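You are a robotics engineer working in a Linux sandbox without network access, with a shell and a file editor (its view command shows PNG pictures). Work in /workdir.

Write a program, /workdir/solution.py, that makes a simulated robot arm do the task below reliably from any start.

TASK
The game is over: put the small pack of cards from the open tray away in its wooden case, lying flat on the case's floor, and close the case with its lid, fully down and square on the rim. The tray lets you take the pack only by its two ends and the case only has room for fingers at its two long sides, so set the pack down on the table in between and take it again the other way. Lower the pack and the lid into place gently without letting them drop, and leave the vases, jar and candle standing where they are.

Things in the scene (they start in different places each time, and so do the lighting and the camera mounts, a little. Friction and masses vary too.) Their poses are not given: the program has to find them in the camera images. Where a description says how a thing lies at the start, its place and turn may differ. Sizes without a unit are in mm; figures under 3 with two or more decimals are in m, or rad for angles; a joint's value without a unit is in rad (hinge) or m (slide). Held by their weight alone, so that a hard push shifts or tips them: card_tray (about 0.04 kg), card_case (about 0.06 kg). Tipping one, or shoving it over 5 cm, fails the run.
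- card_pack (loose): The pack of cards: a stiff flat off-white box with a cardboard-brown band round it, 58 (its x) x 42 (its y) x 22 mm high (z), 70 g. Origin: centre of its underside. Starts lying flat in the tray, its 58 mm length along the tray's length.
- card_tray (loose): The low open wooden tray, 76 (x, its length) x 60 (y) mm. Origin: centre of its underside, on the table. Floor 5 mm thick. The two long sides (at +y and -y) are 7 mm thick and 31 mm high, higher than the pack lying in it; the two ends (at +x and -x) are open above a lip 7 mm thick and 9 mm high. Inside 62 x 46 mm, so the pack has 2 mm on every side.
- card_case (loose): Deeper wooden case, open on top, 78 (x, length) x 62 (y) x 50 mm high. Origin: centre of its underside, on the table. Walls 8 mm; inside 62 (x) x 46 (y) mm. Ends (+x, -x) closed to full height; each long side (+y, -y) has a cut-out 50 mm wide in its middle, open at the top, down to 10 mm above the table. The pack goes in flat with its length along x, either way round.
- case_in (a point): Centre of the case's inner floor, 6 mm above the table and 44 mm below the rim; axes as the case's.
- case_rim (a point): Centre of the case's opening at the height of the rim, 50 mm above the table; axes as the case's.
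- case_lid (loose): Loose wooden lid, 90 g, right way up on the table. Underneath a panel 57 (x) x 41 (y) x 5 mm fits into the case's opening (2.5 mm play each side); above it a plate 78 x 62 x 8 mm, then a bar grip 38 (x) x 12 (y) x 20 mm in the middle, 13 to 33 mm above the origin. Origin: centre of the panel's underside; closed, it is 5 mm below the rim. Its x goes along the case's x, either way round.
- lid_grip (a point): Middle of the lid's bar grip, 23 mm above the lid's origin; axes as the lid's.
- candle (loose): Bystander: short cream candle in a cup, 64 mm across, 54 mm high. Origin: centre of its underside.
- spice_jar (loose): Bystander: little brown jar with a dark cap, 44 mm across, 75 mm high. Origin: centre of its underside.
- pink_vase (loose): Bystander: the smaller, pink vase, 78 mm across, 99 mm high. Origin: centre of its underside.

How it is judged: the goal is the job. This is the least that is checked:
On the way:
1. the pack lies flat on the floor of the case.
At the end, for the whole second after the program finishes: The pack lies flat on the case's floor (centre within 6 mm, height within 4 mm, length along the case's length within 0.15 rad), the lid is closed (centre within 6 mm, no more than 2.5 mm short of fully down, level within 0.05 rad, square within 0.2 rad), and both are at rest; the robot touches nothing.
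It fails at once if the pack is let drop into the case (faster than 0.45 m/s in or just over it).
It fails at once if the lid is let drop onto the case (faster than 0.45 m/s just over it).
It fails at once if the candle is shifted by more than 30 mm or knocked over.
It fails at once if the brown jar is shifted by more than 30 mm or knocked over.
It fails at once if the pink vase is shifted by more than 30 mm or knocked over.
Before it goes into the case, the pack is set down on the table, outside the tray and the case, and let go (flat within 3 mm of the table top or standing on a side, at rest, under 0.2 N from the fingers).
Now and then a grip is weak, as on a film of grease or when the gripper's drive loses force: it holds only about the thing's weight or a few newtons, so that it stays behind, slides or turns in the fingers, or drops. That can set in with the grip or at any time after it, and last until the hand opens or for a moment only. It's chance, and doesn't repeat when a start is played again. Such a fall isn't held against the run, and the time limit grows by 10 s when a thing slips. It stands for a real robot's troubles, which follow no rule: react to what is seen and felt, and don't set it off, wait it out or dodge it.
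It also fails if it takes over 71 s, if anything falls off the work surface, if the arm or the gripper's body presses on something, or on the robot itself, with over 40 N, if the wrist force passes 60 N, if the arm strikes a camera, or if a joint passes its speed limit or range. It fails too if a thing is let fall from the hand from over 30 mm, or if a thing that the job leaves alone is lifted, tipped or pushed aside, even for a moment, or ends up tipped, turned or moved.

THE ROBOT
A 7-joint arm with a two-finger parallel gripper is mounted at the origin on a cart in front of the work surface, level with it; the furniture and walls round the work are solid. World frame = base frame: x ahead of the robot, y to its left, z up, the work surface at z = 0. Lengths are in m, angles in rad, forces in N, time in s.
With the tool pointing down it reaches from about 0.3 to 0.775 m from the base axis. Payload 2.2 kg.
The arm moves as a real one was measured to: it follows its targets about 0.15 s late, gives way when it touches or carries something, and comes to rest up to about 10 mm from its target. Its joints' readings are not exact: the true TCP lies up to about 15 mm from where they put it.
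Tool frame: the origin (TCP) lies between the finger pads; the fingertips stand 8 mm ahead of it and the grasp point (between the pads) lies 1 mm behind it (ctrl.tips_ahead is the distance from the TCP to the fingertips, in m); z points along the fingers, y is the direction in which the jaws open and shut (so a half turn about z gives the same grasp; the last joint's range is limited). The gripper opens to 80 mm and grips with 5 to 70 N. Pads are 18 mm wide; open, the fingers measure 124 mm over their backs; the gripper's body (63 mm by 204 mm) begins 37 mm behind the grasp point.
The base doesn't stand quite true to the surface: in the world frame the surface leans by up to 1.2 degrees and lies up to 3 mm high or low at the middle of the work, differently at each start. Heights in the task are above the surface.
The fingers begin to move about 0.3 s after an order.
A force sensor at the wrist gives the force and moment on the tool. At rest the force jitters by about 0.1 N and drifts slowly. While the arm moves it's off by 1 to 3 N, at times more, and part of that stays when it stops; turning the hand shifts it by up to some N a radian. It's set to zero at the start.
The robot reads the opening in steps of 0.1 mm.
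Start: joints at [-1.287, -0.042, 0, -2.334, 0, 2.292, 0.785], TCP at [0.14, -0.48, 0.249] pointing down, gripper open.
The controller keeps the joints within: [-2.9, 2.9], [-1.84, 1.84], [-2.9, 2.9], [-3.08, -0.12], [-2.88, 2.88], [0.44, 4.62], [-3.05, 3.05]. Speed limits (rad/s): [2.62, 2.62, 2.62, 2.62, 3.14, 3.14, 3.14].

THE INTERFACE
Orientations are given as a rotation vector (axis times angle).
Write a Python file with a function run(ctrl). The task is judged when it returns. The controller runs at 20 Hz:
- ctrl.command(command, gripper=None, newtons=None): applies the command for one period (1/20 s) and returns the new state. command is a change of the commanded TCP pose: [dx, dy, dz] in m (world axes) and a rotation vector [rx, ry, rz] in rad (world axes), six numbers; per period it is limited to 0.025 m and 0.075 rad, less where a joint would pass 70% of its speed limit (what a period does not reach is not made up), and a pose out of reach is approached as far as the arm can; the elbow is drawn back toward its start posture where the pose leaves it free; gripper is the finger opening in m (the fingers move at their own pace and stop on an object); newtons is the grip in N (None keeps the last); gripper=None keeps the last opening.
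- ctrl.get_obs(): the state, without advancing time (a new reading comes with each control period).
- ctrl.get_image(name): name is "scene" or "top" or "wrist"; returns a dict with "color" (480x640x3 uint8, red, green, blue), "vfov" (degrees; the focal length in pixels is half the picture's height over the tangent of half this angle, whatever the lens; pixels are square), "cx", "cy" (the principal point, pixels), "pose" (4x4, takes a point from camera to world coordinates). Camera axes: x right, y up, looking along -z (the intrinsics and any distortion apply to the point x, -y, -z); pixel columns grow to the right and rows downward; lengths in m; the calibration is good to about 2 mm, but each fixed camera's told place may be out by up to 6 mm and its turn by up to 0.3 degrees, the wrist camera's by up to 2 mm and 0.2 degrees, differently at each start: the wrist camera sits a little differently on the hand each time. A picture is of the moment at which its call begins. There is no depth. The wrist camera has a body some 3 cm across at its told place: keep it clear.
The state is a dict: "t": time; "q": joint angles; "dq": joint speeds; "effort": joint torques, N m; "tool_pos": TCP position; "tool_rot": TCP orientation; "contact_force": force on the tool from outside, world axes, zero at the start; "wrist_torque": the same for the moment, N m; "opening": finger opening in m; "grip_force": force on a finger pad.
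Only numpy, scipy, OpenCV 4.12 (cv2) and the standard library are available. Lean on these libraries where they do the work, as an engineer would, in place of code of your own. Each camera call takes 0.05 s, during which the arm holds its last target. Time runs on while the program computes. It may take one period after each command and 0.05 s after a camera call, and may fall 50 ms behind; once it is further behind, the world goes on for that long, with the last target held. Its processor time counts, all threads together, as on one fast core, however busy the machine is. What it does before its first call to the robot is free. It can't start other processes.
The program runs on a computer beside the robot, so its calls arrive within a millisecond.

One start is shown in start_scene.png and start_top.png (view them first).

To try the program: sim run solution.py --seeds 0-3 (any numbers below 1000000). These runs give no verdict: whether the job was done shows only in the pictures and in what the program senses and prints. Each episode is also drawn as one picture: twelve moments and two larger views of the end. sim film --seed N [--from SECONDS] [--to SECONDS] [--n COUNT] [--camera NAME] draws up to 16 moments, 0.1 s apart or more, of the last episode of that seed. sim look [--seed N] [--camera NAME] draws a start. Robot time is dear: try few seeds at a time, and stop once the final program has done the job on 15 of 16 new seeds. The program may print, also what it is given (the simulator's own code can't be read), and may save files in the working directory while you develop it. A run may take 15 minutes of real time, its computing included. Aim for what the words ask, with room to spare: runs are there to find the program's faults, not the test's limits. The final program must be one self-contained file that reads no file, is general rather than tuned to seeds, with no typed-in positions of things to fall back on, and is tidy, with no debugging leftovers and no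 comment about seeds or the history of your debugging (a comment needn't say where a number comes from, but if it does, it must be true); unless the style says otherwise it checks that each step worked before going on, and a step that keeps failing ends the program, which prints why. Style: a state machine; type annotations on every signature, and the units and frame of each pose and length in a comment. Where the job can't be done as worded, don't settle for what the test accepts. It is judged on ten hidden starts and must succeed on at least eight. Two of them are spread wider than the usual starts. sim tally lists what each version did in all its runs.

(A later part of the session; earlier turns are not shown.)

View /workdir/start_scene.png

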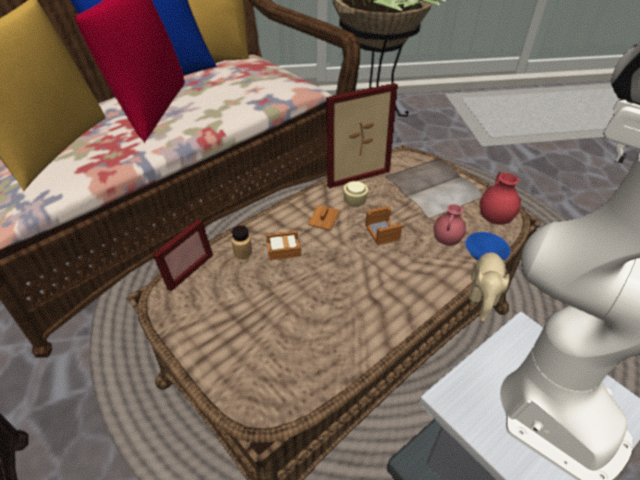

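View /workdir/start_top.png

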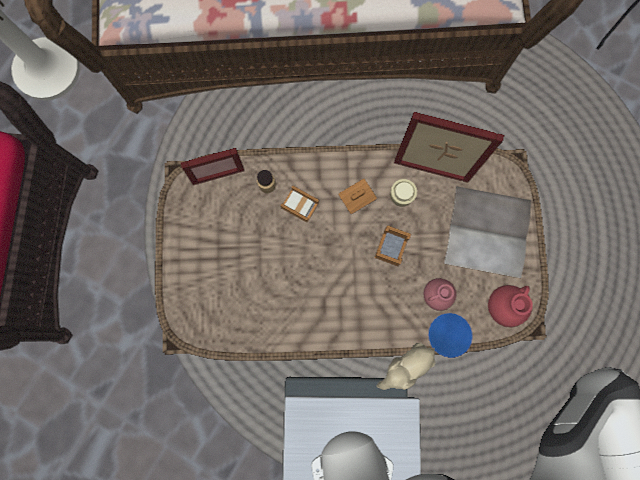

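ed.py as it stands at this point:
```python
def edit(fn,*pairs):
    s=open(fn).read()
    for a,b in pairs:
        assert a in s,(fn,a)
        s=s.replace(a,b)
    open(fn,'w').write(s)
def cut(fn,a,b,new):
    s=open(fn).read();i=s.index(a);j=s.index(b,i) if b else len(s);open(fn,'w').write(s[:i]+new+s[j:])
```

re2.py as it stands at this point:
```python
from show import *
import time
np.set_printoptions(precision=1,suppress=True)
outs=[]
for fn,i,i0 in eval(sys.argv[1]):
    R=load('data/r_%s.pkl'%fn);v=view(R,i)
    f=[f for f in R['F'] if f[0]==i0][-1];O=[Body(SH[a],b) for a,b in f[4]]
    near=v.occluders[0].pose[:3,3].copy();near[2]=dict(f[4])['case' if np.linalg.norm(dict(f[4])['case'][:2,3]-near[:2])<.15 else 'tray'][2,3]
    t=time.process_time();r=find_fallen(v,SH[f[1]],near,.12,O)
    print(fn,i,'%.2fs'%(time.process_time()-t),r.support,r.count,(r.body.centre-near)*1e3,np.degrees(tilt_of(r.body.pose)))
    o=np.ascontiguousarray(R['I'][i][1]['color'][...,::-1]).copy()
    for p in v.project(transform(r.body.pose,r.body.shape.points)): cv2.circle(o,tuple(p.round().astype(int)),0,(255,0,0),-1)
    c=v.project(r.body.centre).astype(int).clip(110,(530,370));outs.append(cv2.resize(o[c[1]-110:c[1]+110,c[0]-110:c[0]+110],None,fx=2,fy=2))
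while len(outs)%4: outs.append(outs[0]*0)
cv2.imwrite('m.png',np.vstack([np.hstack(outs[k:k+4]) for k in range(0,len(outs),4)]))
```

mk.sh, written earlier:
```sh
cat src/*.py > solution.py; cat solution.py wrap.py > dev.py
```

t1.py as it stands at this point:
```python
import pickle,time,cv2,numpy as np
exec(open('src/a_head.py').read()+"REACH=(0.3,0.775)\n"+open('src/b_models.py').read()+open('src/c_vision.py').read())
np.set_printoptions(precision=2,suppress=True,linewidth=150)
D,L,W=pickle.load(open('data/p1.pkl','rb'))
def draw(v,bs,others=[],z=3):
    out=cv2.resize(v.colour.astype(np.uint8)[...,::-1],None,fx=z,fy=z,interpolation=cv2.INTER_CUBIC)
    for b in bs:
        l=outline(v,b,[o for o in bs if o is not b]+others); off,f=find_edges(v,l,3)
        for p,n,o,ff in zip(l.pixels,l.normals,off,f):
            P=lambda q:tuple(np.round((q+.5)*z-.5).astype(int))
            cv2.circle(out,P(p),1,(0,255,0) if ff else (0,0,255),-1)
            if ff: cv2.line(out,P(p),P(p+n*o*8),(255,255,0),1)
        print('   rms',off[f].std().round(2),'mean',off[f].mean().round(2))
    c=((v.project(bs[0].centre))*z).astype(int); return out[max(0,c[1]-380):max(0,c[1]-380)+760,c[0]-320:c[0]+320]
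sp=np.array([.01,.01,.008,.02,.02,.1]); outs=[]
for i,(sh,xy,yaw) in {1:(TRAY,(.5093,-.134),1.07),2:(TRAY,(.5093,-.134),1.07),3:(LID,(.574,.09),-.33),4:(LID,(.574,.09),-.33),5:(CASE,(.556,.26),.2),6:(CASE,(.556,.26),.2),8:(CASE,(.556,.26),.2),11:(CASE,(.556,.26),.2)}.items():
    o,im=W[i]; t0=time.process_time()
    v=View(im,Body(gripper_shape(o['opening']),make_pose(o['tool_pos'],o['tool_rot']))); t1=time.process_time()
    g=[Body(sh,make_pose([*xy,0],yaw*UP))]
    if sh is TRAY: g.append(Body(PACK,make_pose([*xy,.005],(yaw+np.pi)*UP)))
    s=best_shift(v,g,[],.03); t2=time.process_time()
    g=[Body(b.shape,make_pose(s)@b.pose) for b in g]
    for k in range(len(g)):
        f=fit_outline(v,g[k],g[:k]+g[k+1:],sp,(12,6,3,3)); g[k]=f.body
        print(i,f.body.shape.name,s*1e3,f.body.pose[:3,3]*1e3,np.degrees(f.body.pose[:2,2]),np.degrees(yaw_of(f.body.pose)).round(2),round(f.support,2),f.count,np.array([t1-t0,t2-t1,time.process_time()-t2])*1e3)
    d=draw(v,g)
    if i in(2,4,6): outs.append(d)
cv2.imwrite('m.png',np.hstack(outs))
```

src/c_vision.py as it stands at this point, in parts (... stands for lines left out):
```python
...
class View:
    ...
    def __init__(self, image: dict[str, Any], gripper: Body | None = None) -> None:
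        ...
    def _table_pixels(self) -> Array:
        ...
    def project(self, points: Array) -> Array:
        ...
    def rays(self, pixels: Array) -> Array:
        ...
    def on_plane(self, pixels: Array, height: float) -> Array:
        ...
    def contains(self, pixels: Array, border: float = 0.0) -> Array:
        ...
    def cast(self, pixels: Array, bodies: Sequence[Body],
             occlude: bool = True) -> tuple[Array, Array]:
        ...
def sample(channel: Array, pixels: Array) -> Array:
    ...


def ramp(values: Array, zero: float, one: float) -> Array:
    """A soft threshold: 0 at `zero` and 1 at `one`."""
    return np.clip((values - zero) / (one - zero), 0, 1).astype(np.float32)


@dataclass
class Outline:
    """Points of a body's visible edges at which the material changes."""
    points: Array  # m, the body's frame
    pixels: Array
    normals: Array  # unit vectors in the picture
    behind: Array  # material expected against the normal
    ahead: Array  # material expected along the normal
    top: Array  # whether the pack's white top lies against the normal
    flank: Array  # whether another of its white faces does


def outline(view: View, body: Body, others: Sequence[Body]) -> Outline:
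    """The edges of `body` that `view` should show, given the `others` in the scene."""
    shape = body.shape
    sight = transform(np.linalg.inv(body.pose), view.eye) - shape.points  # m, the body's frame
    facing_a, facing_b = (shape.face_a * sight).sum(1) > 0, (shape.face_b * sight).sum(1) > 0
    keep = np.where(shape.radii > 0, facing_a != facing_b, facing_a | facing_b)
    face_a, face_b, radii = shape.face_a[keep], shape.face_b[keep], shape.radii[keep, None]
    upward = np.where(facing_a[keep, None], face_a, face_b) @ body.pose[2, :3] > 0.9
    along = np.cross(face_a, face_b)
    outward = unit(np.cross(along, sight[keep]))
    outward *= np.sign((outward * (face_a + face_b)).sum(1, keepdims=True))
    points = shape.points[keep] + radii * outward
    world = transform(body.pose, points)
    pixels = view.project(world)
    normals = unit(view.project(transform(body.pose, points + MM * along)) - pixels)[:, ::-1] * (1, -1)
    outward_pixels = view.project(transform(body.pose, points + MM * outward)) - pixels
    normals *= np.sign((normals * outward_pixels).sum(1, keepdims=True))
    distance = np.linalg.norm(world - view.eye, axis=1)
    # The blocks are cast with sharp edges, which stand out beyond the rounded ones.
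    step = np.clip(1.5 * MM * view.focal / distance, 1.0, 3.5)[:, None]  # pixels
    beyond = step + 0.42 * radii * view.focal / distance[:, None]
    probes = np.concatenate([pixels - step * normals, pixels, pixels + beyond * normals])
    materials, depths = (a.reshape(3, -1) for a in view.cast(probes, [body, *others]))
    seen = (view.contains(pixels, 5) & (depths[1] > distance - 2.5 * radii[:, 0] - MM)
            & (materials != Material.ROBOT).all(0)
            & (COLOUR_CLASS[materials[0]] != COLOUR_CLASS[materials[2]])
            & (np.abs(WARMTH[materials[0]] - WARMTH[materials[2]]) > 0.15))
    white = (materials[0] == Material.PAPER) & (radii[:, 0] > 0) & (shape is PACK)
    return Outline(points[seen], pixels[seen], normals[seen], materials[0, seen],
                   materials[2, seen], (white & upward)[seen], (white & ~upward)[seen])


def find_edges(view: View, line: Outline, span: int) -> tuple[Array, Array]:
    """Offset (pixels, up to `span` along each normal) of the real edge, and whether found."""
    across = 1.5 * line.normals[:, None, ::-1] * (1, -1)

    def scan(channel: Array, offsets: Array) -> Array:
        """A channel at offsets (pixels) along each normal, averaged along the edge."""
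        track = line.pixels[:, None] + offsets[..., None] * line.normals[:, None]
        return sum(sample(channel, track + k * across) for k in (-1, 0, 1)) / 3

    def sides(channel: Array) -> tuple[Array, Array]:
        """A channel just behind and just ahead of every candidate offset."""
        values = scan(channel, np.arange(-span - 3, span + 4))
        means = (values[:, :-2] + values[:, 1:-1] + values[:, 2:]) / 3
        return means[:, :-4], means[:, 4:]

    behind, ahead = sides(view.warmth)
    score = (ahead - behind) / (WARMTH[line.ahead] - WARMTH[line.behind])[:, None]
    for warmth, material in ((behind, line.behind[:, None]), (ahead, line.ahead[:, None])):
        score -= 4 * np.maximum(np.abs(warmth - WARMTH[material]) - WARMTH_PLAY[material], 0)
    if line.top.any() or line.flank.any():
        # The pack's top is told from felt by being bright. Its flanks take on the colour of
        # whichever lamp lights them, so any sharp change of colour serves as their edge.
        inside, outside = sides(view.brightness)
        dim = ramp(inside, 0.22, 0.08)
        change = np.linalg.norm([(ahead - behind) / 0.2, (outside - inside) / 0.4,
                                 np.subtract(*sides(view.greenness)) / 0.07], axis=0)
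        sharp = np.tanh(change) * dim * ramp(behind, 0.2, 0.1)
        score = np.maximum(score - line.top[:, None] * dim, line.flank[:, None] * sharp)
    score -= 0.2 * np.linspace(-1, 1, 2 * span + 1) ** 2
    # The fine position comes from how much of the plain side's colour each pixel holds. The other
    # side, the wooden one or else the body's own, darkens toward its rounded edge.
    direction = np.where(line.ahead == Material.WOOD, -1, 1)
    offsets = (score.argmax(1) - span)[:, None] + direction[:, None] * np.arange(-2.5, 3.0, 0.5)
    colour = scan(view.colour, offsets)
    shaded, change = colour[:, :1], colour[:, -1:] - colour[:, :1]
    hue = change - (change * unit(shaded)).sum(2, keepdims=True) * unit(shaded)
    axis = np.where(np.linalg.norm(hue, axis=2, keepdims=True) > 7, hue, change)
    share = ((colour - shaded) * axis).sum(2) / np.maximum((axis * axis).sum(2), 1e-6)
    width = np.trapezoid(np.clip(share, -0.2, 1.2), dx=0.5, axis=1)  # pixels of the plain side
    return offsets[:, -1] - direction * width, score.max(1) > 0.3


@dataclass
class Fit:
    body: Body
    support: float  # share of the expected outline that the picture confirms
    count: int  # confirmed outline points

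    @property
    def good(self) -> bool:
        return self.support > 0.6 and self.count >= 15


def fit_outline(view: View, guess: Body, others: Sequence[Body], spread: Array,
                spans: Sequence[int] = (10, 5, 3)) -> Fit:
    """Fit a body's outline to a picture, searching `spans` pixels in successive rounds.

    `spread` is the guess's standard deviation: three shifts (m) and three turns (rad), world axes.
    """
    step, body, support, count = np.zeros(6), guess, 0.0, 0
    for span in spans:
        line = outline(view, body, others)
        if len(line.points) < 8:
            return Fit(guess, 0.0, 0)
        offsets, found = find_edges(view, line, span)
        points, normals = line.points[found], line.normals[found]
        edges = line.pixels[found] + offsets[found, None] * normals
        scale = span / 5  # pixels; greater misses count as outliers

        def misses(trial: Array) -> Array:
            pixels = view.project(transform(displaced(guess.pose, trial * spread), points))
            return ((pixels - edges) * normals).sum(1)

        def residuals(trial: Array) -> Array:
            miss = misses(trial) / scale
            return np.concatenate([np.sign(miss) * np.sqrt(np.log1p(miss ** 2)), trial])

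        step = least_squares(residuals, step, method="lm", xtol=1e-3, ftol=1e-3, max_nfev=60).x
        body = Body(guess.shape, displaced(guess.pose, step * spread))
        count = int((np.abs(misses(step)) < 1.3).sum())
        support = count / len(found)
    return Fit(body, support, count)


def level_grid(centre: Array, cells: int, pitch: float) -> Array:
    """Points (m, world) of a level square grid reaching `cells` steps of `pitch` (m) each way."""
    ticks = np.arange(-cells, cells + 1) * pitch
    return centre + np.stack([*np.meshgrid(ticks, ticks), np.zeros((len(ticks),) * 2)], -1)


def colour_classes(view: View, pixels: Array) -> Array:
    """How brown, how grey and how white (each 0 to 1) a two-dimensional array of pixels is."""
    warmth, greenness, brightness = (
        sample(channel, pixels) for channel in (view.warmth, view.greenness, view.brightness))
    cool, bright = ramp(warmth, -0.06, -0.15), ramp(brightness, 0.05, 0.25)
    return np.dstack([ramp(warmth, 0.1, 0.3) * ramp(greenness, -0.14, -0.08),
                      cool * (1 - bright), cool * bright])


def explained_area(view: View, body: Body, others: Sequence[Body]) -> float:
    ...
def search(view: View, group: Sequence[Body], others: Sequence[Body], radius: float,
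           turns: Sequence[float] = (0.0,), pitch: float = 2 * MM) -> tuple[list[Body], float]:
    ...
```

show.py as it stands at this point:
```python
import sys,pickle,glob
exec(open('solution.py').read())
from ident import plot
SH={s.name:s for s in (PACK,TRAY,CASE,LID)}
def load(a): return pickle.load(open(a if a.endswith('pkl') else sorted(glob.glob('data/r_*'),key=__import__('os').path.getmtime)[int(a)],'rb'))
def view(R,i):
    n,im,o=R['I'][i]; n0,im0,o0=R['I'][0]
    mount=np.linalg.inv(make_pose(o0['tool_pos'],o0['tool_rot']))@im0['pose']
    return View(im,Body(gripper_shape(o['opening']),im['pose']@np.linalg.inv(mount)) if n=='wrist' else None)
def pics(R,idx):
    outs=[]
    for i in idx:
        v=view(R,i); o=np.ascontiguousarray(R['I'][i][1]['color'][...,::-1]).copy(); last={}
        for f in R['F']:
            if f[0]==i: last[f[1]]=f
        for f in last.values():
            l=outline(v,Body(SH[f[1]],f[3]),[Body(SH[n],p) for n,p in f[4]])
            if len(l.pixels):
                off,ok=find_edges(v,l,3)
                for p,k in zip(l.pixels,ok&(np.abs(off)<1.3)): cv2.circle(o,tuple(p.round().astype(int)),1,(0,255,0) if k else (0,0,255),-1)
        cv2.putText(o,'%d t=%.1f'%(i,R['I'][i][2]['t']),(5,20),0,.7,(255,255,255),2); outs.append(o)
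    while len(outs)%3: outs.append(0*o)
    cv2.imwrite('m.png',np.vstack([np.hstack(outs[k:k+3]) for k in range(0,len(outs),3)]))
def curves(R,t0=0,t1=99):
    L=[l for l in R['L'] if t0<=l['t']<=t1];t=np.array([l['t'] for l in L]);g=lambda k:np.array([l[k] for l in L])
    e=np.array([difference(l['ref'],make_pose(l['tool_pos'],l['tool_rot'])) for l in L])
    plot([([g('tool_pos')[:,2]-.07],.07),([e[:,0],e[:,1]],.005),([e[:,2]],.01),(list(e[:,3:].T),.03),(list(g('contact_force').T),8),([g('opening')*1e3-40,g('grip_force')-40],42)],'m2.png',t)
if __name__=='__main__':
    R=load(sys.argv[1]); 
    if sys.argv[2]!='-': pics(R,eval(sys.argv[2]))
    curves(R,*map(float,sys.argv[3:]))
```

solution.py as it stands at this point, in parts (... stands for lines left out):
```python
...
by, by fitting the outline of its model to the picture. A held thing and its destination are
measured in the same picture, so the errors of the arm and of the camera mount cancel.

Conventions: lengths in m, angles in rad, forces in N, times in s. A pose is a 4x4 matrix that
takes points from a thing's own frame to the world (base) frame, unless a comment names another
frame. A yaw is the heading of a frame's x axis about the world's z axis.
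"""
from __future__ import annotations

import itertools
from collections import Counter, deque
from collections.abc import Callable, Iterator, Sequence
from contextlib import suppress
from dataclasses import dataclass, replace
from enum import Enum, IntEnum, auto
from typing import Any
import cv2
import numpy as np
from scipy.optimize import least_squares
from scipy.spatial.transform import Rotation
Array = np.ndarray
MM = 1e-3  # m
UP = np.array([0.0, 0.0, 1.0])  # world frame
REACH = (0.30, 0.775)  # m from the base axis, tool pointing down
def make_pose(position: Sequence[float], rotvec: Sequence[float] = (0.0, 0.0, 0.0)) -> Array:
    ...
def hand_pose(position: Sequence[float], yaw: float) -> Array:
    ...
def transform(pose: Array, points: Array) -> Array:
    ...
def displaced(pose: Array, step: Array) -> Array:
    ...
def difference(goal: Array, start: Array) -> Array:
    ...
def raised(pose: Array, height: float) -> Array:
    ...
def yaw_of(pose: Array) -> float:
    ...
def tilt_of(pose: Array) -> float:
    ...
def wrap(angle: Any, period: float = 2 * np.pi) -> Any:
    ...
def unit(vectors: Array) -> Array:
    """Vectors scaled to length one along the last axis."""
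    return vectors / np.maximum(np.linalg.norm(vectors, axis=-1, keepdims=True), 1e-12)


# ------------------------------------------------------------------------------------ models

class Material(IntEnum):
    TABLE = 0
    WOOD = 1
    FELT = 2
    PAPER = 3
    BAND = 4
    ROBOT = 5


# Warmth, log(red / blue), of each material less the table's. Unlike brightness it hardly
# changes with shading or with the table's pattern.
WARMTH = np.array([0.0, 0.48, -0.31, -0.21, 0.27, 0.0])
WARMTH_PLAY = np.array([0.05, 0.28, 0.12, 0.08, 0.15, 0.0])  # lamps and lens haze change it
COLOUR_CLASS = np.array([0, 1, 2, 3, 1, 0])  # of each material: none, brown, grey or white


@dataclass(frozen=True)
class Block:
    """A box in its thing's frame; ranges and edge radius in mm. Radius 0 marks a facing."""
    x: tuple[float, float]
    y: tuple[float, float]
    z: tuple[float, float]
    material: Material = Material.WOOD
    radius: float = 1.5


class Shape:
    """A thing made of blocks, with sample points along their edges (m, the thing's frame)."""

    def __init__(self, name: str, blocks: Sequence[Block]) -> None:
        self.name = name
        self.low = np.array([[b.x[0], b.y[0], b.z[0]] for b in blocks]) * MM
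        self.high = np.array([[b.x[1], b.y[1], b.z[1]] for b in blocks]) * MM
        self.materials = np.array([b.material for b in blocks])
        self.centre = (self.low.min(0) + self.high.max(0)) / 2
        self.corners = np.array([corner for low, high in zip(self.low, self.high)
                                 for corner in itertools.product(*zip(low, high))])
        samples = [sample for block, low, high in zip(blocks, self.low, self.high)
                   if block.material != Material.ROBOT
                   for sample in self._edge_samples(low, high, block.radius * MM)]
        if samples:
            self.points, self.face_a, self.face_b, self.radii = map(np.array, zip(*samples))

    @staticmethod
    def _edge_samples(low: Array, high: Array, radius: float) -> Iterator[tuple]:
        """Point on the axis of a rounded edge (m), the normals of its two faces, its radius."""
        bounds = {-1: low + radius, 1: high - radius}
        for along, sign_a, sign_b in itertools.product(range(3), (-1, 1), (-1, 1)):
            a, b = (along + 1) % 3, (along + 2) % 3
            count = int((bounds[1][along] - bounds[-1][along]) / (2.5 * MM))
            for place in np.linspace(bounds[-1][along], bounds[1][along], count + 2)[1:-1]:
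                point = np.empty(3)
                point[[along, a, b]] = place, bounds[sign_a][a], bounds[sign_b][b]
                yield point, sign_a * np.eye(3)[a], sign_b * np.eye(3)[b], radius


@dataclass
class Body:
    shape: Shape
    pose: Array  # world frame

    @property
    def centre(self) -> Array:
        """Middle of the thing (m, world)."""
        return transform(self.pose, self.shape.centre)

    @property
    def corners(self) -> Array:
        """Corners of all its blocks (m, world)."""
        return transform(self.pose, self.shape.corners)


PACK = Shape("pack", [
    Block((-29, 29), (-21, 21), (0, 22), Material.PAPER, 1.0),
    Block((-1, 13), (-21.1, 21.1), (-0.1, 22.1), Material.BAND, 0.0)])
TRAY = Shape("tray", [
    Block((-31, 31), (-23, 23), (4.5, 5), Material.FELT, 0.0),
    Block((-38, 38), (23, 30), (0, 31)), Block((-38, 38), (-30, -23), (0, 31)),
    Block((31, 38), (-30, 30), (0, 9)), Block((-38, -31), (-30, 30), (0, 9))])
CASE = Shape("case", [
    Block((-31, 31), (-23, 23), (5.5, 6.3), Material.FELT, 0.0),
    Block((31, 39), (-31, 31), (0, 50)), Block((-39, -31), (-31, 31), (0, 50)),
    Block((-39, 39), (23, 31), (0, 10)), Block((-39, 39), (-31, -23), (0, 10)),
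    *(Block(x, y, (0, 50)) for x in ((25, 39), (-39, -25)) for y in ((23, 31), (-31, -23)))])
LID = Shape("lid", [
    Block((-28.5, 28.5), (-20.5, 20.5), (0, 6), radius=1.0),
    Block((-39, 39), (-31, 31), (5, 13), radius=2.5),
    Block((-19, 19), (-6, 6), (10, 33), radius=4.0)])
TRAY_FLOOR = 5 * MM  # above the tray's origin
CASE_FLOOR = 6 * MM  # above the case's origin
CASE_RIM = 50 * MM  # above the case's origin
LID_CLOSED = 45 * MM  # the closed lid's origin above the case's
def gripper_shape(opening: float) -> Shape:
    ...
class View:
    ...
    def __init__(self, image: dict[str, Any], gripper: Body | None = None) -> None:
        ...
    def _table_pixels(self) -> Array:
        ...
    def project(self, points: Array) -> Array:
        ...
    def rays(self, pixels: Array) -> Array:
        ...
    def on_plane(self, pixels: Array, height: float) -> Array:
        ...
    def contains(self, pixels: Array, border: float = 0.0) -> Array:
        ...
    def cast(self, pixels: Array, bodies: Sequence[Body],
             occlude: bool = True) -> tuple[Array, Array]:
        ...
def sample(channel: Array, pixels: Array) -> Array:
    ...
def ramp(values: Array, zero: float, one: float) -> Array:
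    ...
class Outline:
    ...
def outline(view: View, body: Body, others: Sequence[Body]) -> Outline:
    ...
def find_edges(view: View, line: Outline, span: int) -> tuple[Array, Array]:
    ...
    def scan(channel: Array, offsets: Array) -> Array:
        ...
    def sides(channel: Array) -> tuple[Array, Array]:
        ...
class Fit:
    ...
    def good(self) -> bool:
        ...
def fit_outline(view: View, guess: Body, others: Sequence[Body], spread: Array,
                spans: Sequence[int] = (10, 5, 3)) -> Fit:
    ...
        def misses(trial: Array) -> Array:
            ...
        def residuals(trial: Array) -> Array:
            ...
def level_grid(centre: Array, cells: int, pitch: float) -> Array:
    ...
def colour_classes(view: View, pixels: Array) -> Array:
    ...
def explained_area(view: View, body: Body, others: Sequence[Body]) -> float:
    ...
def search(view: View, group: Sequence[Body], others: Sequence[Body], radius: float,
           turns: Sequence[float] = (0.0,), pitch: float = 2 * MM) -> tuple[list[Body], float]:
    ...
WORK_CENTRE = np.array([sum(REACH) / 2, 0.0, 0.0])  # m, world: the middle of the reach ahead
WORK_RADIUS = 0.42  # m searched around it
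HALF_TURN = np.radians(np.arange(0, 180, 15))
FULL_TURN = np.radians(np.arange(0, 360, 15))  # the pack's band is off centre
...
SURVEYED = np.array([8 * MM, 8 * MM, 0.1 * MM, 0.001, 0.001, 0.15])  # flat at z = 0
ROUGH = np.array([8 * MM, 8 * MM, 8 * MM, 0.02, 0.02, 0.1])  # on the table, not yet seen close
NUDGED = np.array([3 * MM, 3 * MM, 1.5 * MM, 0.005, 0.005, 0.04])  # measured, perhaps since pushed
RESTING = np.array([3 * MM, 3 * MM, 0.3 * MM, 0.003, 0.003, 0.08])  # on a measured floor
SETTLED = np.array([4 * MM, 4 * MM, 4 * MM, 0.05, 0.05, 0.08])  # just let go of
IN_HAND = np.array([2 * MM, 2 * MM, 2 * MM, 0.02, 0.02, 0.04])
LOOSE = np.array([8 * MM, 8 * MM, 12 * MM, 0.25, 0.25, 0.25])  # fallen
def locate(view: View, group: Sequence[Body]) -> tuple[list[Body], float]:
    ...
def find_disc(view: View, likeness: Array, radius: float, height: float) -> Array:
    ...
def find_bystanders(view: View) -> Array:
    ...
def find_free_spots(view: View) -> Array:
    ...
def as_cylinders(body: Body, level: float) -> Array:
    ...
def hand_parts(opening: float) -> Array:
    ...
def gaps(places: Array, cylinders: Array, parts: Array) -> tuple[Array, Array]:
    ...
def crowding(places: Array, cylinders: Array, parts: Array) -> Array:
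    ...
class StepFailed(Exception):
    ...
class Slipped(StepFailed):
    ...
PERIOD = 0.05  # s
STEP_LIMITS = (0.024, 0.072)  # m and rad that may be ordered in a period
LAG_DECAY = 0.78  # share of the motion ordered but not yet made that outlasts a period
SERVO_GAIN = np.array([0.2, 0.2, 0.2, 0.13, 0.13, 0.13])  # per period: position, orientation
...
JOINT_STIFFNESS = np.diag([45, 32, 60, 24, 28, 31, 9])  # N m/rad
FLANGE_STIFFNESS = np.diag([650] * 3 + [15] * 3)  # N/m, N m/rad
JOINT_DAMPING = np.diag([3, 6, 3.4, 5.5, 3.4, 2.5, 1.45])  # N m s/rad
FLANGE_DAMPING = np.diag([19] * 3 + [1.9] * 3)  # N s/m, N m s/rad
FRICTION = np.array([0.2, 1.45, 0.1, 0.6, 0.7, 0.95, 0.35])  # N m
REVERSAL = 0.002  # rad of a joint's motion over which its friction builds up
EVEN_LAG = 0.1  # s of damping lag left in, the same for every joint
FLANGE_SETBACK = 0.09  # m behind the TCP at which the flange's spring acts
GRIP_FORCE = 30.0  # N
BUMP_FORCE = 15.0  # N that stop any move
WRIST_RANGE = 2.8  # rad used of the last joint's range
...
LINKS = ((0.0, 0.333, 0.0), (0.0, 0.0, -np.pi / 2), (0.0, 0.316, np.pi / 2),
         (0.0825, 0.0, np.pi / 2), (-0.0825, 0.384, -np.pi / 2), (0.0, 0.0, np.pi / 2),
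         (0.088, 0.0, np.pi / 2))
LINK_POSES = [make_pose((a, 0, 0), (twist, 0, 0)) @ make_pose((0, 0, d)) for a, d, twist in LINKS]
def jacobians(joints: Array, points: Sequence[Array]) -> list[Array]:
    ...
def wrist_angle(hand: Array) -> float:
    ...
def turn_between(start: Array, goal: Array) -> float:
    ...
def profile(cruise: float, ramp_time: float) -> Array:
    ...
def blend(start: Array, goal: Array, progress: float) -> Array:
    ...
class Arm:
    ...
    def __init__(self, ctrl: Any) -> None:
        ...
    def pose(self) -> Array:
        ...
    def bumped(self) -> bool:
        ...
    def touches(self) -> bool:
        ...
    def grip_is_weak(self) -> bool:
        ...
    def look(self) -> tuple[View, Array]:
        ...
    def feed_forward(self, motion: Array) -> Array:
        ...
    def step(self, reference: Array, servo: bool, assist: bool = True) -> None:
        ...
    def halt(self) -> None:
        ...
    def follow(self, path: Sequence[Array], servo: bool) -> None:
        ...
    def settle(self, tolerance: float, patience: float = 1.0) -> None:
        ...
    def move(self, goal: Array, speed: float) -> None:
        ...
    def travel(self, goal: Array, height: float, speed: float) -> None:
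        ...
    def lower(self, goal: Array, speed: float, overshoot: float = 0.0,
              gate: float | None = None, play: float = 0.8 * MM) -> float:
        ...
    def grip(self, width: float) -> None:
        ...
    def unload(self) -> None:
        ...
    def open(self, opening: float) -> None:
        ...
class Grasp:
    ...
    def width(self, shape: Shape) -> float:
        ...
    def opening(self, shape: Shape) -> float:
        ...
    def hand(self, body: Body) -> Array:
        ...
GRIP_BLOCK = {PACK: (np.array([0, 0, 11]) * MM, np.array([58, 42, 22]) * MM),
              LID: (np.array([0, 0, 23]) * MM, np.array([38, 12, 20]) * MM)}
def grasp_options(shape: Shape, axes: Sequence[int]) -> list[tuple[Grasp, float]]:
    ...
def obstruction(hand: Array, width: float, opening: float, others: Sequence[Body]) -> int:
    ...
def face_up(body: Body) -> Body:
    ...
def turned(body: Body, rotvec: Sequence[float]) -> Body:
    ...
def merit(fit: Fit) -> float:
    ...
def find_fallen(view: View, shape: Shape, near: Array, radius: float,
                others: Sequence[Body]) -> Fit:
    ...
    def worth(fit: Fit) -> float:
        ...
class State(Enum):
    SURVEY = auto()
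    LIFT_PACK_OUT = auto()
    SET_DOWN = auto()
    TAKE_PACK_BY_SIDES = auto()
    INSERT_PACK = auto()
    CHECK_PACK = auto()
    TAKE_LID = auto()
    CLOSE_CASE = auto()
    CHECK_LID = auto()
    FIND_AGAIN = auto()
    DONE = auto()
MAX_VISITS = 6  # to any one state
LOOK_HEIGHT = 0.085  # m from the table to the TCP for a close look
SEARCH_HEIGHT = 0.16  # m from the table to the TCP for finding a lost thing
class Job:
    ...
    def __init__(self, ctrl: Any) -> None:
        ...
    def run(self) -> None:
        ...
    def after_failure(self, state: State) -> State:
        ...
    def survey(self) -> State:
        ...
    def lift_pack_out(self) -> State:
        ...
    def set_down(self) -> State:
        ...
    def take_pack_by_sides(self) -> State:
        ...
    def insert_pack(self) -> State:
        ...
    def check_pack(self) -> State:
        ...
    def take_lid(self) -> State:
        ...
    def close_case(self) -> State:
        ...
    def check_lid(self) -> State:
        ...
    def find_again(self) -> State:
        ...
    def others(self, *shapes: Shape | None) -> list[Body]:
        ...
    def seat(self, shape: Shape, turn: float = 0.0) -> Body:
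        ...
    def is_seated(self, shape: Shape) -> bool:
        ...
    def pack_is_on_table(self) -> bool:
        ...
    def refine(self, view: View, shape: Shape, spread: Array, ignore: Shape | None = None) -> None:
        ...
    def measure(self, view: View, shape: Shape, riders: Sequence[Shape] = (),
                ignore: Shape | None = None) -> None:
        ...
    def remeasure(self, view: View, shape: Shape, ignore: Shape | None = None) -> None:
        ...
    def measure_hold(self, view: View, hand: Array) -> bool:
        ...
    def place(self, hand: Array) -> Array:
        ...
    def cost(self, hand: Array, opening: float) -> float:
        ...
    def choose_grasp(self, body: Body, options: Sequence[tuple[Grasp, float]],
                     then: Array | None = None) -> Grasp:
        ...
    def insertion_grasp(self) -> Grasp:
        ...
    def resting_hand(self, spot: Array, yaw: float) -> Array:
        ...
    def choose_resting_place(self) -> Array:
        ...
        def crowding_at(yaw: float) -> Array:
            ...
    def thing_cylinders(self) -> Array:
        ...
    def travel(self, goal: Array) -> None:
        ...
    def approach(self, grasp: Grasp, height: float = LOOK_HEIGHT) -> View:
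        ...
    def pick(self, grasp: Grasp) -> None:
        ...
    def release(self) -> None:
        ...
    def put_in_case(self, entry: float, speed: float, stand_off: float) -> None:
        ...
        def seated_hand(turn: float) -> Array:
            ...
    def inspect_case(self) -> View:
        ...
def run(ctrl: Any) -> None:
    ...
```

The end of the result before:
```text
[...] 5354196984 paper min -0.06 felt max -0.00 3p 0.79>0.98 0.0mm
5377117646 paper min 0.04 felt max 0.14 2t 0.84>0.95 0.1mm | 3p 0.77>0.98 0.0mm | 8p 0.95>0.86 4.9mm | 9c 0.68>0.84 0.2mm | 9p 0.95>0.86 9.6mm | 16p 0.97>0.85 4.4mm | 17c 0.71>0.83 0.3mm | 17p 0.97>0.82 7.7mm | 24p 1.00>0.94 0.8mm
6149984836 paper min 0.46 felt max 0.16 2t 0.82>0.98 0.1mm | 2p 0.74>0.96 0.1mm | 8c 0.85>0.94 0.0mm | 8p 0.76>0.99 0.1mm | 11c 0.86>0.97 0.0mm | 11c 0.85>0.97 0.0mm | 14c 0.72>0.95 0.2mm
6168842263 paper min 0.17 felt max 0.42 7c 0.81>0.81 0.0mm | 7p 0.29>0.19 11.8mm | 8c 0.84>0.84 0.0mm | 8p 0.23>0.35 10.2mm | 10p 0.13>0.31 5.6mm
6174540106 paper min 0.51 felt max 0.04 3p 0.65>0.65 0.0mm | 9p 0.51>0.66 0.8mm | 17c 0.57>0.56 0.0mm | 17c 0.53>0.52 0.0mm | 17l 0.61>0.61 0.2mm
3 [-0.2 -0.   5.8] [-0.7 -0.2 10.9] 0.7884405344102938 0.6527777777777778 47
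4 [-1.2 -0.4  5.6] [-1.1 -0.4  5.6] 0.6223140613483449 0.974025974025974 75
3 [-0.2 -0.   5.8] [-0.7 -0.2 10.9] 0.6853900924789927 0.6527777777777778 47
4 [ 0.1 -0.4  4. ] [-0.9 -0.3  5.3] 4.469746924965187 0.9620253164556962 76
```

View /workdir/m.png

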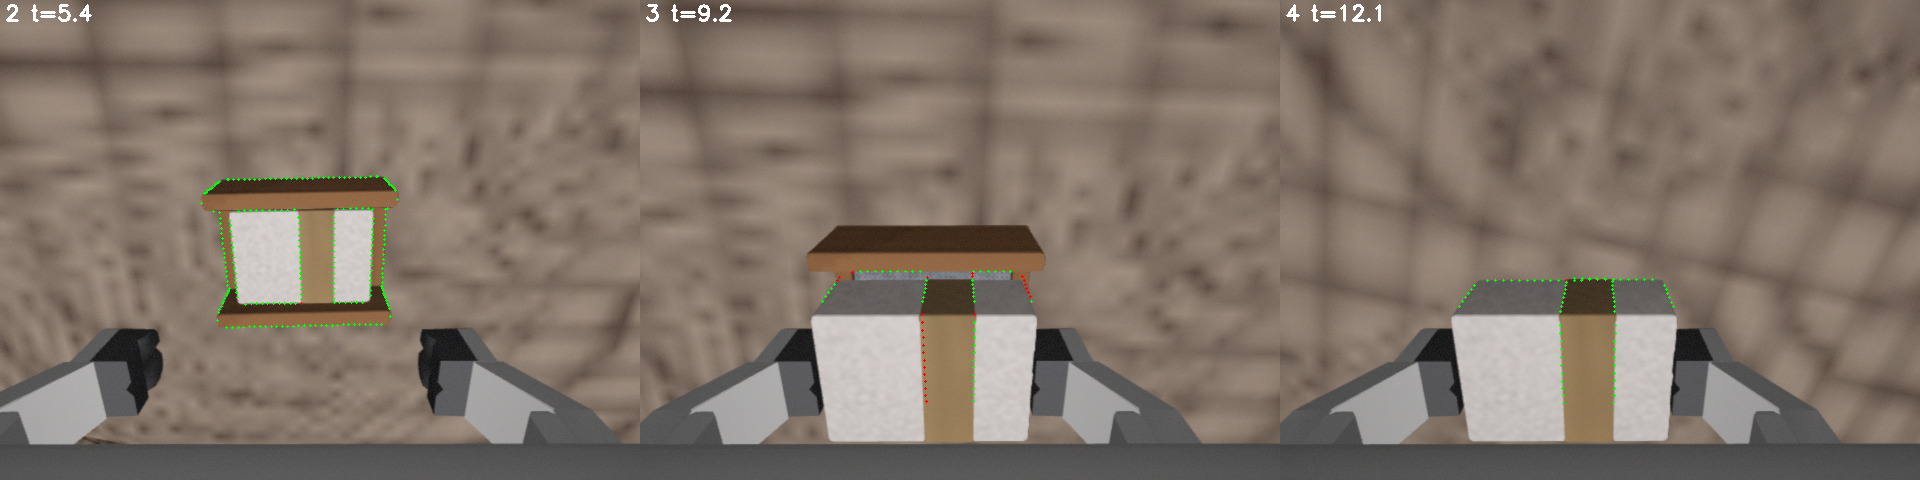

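```bash
cd /workdir; python3 - <<'E'
from ed import *
cut('src/c_vision.py',"@dataclass\nclass Outline","def find_edges",'''@dataclass
class Outline:
    """Points of a body's visible edges across which its colour should change."""
    points: Array  # m, the body's frame
    pixels: Array
    normals: Array  # unit vectors in the picture
    behind: Array  # material expected against the normal
    ahead: Array  # material expected along the normal
    top: Array  # whether the pack's white top lies against the normal
    flank: Array  # whether another of its white faces does
    crease: Array  # whether the point lies between the pack's top and one of its flanks


def outline(view: View, body: Body, others: Sequence[Body]) -> Outline:
    """The edges of `body` that `view` should show, given the `others` in the scene."""
    shape = body.shape
    sight = transform(np.linalg.inv(body.pose), view.eye) - shape.points  # m, the body's frame
    faces = np.stack([shape.face_a, shape.face_b])
    facing = (faces * sight).sum(2) > 0
    upward = facing & (faces @ body.pose[2, :3] > 0.9)
    paper = (shape.radii > 0) & (shape is PACK)
    crease = paper & facing.all(0) & upward.any(0)
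    keep = crease | np.where(shape.radii > 0, facing[0] != facing[1], facing.any(0))
    faces, upward, paper, crease = faces[:, keep], upward[:, keep], paper[keep], crease[keep]
    radii, along = shape.radii[keep, None], np.cross(*faces)
    # `outward` leads across the edge: off the body, or at a crease from the top to the flank.
    outward = unit(np.cross(along, sight[keep]))
    away = faces.sum(0) - 2 * (crease[:, None] * upward[..., None] * faces).sum(0)
    outward *= np.sign((outward * away).sum(1, keepdims=True))
    points = shape.points[keep] + radii * np.where(crease[:, None], unit(faces.sum(0)), outward)
    pixels, on_edge, off_edge = (view.project(transform(body.pose, points + MM * direction))
                                 for direction in (0, along, outward))
    normals = unit(on_edge - pixels)[:, ::-1] * (1, -1)
    normals *= np.sign((normals * (off_edge - pixels)).sum(1, keepdims=True))
    distance = np.linalg.norm(transform(body.pose, points) - view.eye, axis=1)
    # The blocks are cast with sharp edges, which stand out beyond the rounded ones.
    step = np.clip(1.5 * MM * view.focal / distance, 1.0, 3.5)[:, None]  # pixels
    beyond = step + 0.42 * radii * view.focal / distance[:, None]
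    probes = np.concatenate([pixels - step * normals, pixels, pixels + beyond * normals])
    materials, depths = (a.reshape(3, -1) for a in view.cast(probes, [body, *others]))
    behind, _, ahead = materials
    paper &= behind == Material.PAPER
    contrast = ((COLOUR_CLASS[behind] != COLOUR_CLASS[ahead])
                & (np.abs(WARMTH[behind] - WARMTH[ahead]) > 0.15))
    seen = (view.contains(pixels, 5) & (depths[1] > distance - 2.5 * radii[:, 0] - MM)
            & (materials != Material.ROBOT).all(0)
            & np.where(crease, paper & (ahead == Material.PAPER), contrast))
    fields = (points, pixels, normals, behind, ahead,
              paper & upward.any(0), paper & ~upward.any(0), crease)
    return Outline(*(field[seen] for field in fields))


''')
edit('src/c_vision.py',("""    score = (ahead - behind) / (WARMTH[line.ahead] - WARMTH[line.behind])[:, None]
""","""    expected = np.where(line.crease, np.inf, WARMTH[line.ahead] - WARMTH[line.behind])
    score = (ahead - behind) / expected[:, None]
"""),
("""        score = np.maximum(score - line.top[:, None] * dim, line.flank[:, None] * sharp)
""","""        score += line.crease[:, None] * (inside - outside) / 0.5 - line.top[:, None] * dim
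        score = np.maximum(score, line.flank[:, None] * sharp)
"""),
("        support = count / len(found)\n","        support = count / max((found | ~line.crease).sum(), 1)  # even light hides creases\n"),
("        if len(line.points) < 8:\n            return Fit(guess, 0.0, 0)\n","        if len(line.points) < 8:\n            return Fit(guess, 0.0, 0)\n"))
E
sh mk.sh; cat > re4.py <<'E'
from show import *
import os
np.set_printoptions(precision=1,suppress=True,linewidth=150)
for fn in sorted(glob.glob('data/r_*'),key=os.path.getmtime):
    R=load(fn);out=[]
    for i,n,g,p,oth,sup,cnt,sp,spans in R['F']:
        if n=='pack' and np.allclose(sp,IN_HAND):
            v=view(R,i);f=fit_outline(v,Body(PACK,g),[Body(SH[a],b) for a,b in oth],sp,spans);h=np.linalg.inv(v.occluders[0].pose)@f.body.pose
            out.append('%d:%.2f %s %.1f'%(i,f.support,transform(h,PACK.centre)*1e3,np.degrees(np.arctan2(h[0,2],-h[2,2]))))
    print(fn[7:17],' | '.join(out[:6]))
E
OMP_NUM_THREADS=1 python3 re4.py; OMP_NUM_THREADS=1 python3 re2.py "[(5913154600,4,4),(5913154600,5,5),(5965001068,7,7),(6168842263,7,7),(6168842263,8,7),(5352803116,3,3),(6017072374,11,11)]"
```

View /workdir/m.png

```text
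4761914221 3:1.00 [-1.8  1.  12.7] -2.8 | 4:1.00 [-1.9  1.  12. ] -1.4 | 8:1.00 [-5.8  1.   3.6] 1.4 | 9:1.00 [-5.9  0.9  3.7] 1.5
5334720548 3:0.99 [-0.5  0.4  7. ] 1.7 | 4:0.99 [-0.4  0.2  6.9] 2.0 | 6:1.00 [1.2 0.3 7.5] 1.0 | 7:1.00 [1.2 0.3 7.6] 1.0
5352803116 5:0.99 [-0.8  0.4  5.9] 0.6 | 6:0.98 [-0.7  0.3  5.9] 0.6 | 10:1.00 [1.2 0.4 5.7] 1.7 | 11:0.98 [1.2 0.4 5.8] 1.7
5354196984 3:0.99 [-1.   0.3  5.8] 1.3 | 4:0.99 [-0.9  0.2  5.6] 1.5 | 9:1.00 [-0.8  0.2  5.6] 1.2 | 10:1.00 [-0.8  0.3  5.6] 1.3
5377117646 3:1.00 [-1.1 -1.1  5.5] 1.2 | 4:0.99 [-1.1 -1.2  5.5] 1.2 | 6:1.00 [ 0.9 -1.1  5.6] 1.2 | 7:1.00 [ 0.9 -1.1  5.6] 1.2 | 11:0.96 [-1.7 -0.9  9.1] 3.0 | 12:1.00 [-2.  -1.1  9.3] 3.3
5913154600 3:0.99 [-1.9  0.8  6.6] 1.5 | 7:0.97 [-1.   0.7  5.5] -42.8 | 8:0.86 [-1.   0.6  5.6] -42.6 | 11:1.00 [-1.7  0.7  5.9] 1.6 | 12:1.00 [-1.7  0.7  5.9] 1.5
5965001068 3:0.99 [-0.8  0.8  5.8] 1.3 | 4:0.99 [-0.7  0.8  5.7] 1.4 | 6:1.00 [0.9 0.8 5.4] 1.6 | 9:1.00 [-1.9 -0.1  5.8] -87.0 | 10:0.98 [0.1 0.8 2.4] -86.4 | 13:1.00 [1.  0.8 5.5] 1.2
6017072374 3:0.99 [-1.1 -0.4  5.7] 1.8 | 4:0.99 [-1.1 -0.3  5.5] 2.1 | 6:1.00 [-0.3 -0.5  5.5] 1.5 | 7:0.91 [-0.2 -0.3  5.5] 1.3
6149984836 3:1.00 [-1.7  1.   5.5] 1.1 | 4:1.00 [-1.6  1.1  5.3] 1.3 | 6:1.00 [-0.8  1.   5.5] 1.6 | 7:1.00 [-0.8  0.9  5.5] 1.6
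6160236734 3:1.00 [ 0.4 -0.6  5.8] 1.4 | 4:1.00 [ 0.3 -0.6  5.7] 1.6 | 6:1.00 [ 2.  -0.7  4.3] 0.9 | 7:0.99 [ 2.  -0.7  4.3] 0.9 | 9:1.00 [ 0.3 -0.7  5.1] 1.0 | 10:1.00 [ 0.3 -0.7  5.1] 1.0
6168842263 3:0.99 [-1.1 -1.   5.6] 1.1 | 4:0.99 [-1.1 -0.9  5.5] 1.3 | 6:1.00 [-0.4 -1.   5.6] 1.3 | 10:0.31 [ 4.9 -1.2  0.6] 85.3 | 11:0.98 [ 6.8 -1.  27. ] 85.9 | 14:1.00 [-1.9 -1.   3.8] 1.3
6174540106 3:0.99 [-1.2 -0.4  5.8] 1.7 | 4:0.99 [-1.1 -0.4  5.7] 1.8 | 8:1.00 [-1.2 -0.5  6.5] 1.6 | 9:0.94 [-0.7 -0.5 17.2] -3.5 | 10:1.00 [-0.7 -0.3 17.4] -3.7 | 12:1.00 [-0.2 -0.4  5.8] 1.5
5913154600 4 1.19s 0.9369369369369369 104 [-6.6 50.6 28.3] 42.328645165451114
5913154600 5 1.20s 0.9626168224299065 103 [-9.4 48.5 28.2] 41.345175653793156
5965001068 7 1.19s 0.8796992481203008 117 [ 10.  -13.6  39.5] 85.85257166210289
6168842263 7 1.19s 0.65 65 [11.8 -1.2 36. ] 89.83404468956182
6168842263 8 1.14s 0.6178861788617886 76 [16.4  5.5 57.5] 86.60011881856353
5352803116 3 0.09s 0.9767441860465116 84 [ 2.6 -1.8 17.7] 0.22838906439317225
6017072374 11 0.64s 0.9895833333333334 95 [12.7 -6.6 56.3] 27.222645718788733
```

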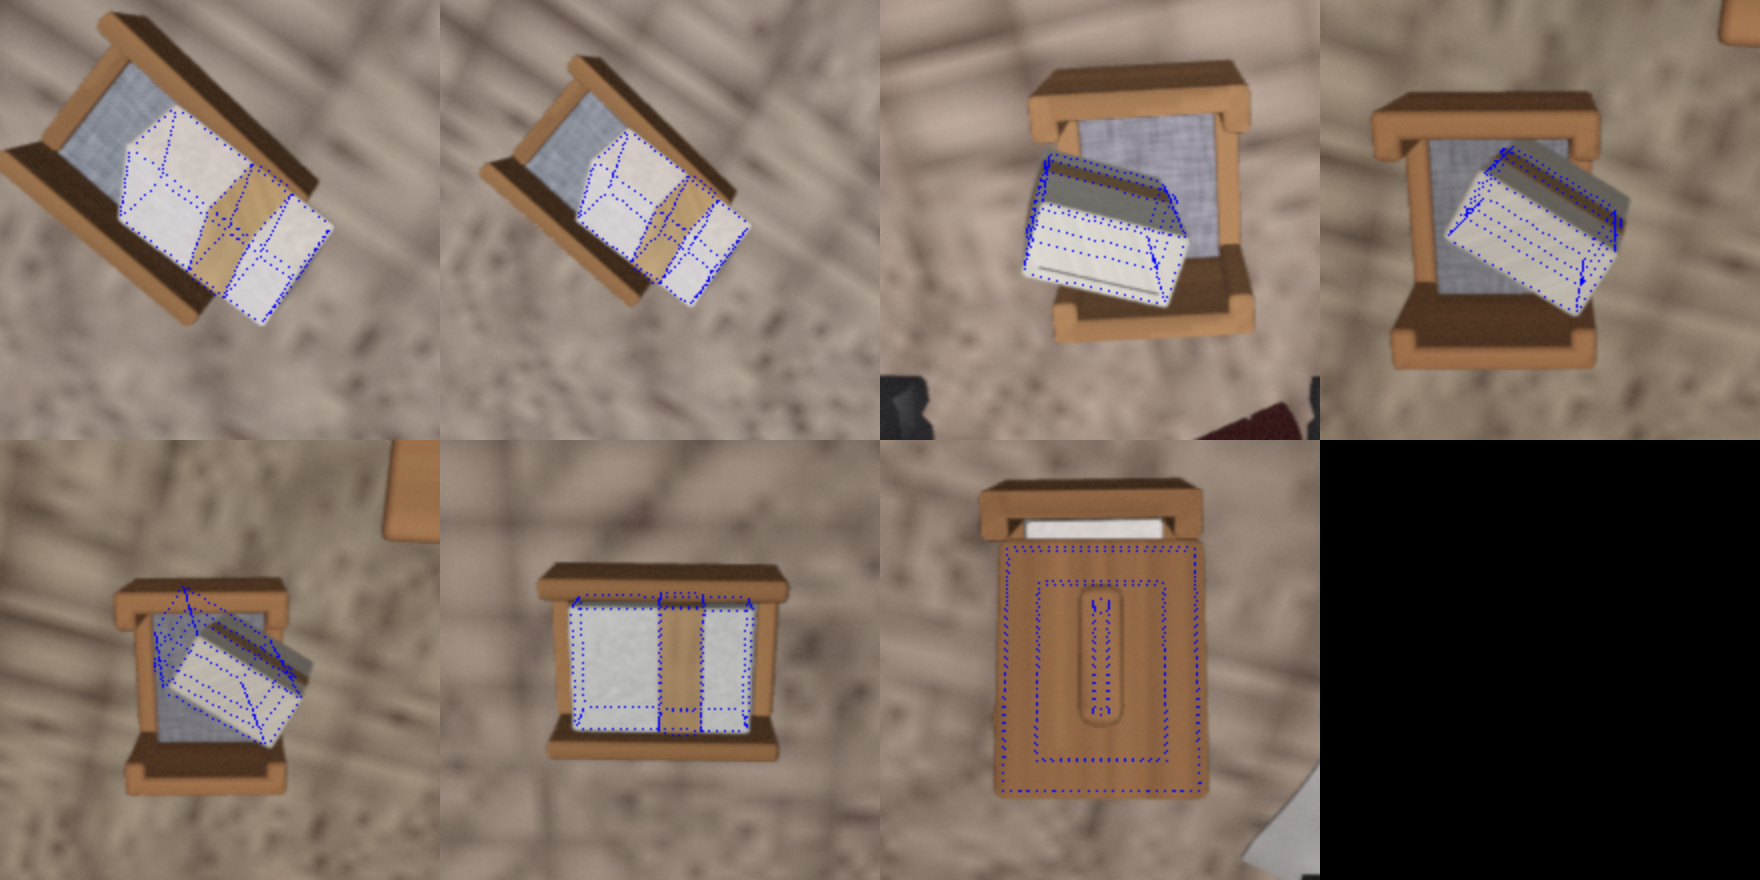

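```bash
cd /workdir; python3 - <<'E'
from ed import *
edit('src/c_vision.py',("""            & np.where(crease, paper & (ahead == Material.PAPER), contrast))
    fields = (points, pixels, normals, behind, ahead,
              paper & upward.any(0), paper & ~upward.any(0), crease)
""","""            & np.where(crease, paper & (ahead == Material.PAPER),
                       contrast | top & (ahead == Material.FELT)))
    fields = (points, pixels, normals, behind, ahead, top, paper & ~top, crease)
"""),("    paper &= behind == Material.PAPER\n","    paper &= behind == Material.PAPER\n    top = paper & upward.any(0)\n"),
("""    expected = np.where(line.crease, np.inf, WARMTH[line.ahead] - WARMTH[line.behind])
    score = (ahead - behind) / expected[:, None]
""","""    expected = WARMTH[line.ahead] - WARMTH[line.behind]
    score = (ahead - behind) / np.where(np.abs(expected) > 0.15, expected, np.inf)[:, None]
"""),
("""        score += line.crease[:, None] * (inside - outside) / 0.5 - line.top[:, None] * dim
        score = np.maximum(score, line.flank[:, None] * sharp)
""","""        lit = np.maximum(score, np.tanh((inside - outside) / 0.5)) - dim
        score = np.where(line.top[:, None], lit, np.maximum(score, line.flank[:, None] * sharp))
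"""),
("np.where(crease[:, None], unit(faces.sum(0)), outward)","np.where(crease[:, None], unit(faces.sum(0)+KK*away), outward)"))
E
sh mk.sh; cat > re5.py <<'E'
import sys,os,glob,numpy as np
src=open('show.py').read().split("if __name__")[0]
sol=open('solution.py').read()
for r,kk in ((1.,0),(1.,.5),(1.,1),(1.,-.6),(1.5,0),(1.5,1),(.7,0),(2,0)):
    ns={'KK':kk};exec(src.replace("exec(open('solution.py').read())",sol.replace("Material.PAPER, 1.0","Material.PAPER, %g"%r).replace("from __future__ import annotations","")).replace("-> Shape:",":"),ns) if 0 else None
    ns={'KK':kk};exec(sol.replace("Material.PAPER, 1.0","Material.PAPER, %g"%r),ns);exec(src.replace("exec(open('solution.py').read())",""),ns);globals().update({k:v for k,v in ns.items() if k not in('src','sol','r','kk')})
    A=[];S=[]
    for fn in sorted(glob.glob('data/r_*')):
        R=load(fn)
        for i,n,g,p,oth,sup,cnt,sp,spans in R['F']:
            if n=='pack' and (np.allclose(sp,IN_HAND) or np.allclose(sp,SETTLED)):
                v=view(R,i);O=[Body(SH[a],b) for a,b in oth];f=fit_outline(v,Body(PACK,g),O,sp,spans);h=np.linalg.inv(v.occluders[0].pose)@f.body.pose
                l=outline(v,f.body,O);off,ok=find_edges(v,l,3)
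                if np.allclose(sp,SETTLED): e=np.linalg.inv(dict(oth)['case'])@f.body.pose;S.append([e[2,3]*1e3-6,np.degrees(tilt_of(e)),f.support])
                elif tilt_of(h)<.05: A.append([np.degrees(np.arctan2(h[0,2],-h[2,2])),np.abs(off[ok]).mean(),transform(h,PACK.centre)[2]*1e3])
    print(r,kk,'pitch,res,z',np.median(A,0).round(2),'seat',np.mean(S,0).round(2),np.max(S,0).round(2))
E
OMP_NUM_THREADS=1 python3 re5.py
```

```text
1.0 0 pitch,res,z [1.29 0.22 5.6 ] seat [1.16 0.72 1.  ] [2.24 1.7  1.  ]
1.0 0.5 pitch,res,z [0.28 0.11 5.83] seat [1.16 0.72 1.  ] [2.24 1.7  1.  ]
1.0 1 pitch,res,z [-0.27  0.17  5.85] seat [1.16 0.72 1.  ] [2.24 1.7  1.  ]
1.0 -0.6 pitch,res,z [2.63 0.42 5.55] seat [1.16 0.72 1.  ] [2.24 1.7  1.  ]
1.5 0 pitch,res,z [1.12 0.23 5.35] seat [1.7  0.59 1.  ] [3.6  1.67 1.  ]
1.5 1 pitch,res,z [-1.31  0.23  5.83] seat [1.7  0.59 1.  ] [3.6  1.67 1.  ]
0.7 0 pitch,res,z [1.43 0.23 5.79] seat [0.88 0.89 1.  ] [2.06 1.98 1.  ]
2 0 pitch,res,z [0.94 0.25 5.1 ] seat [2.21 0.61 1.  ] [3.91 1.41 1.  ]
```

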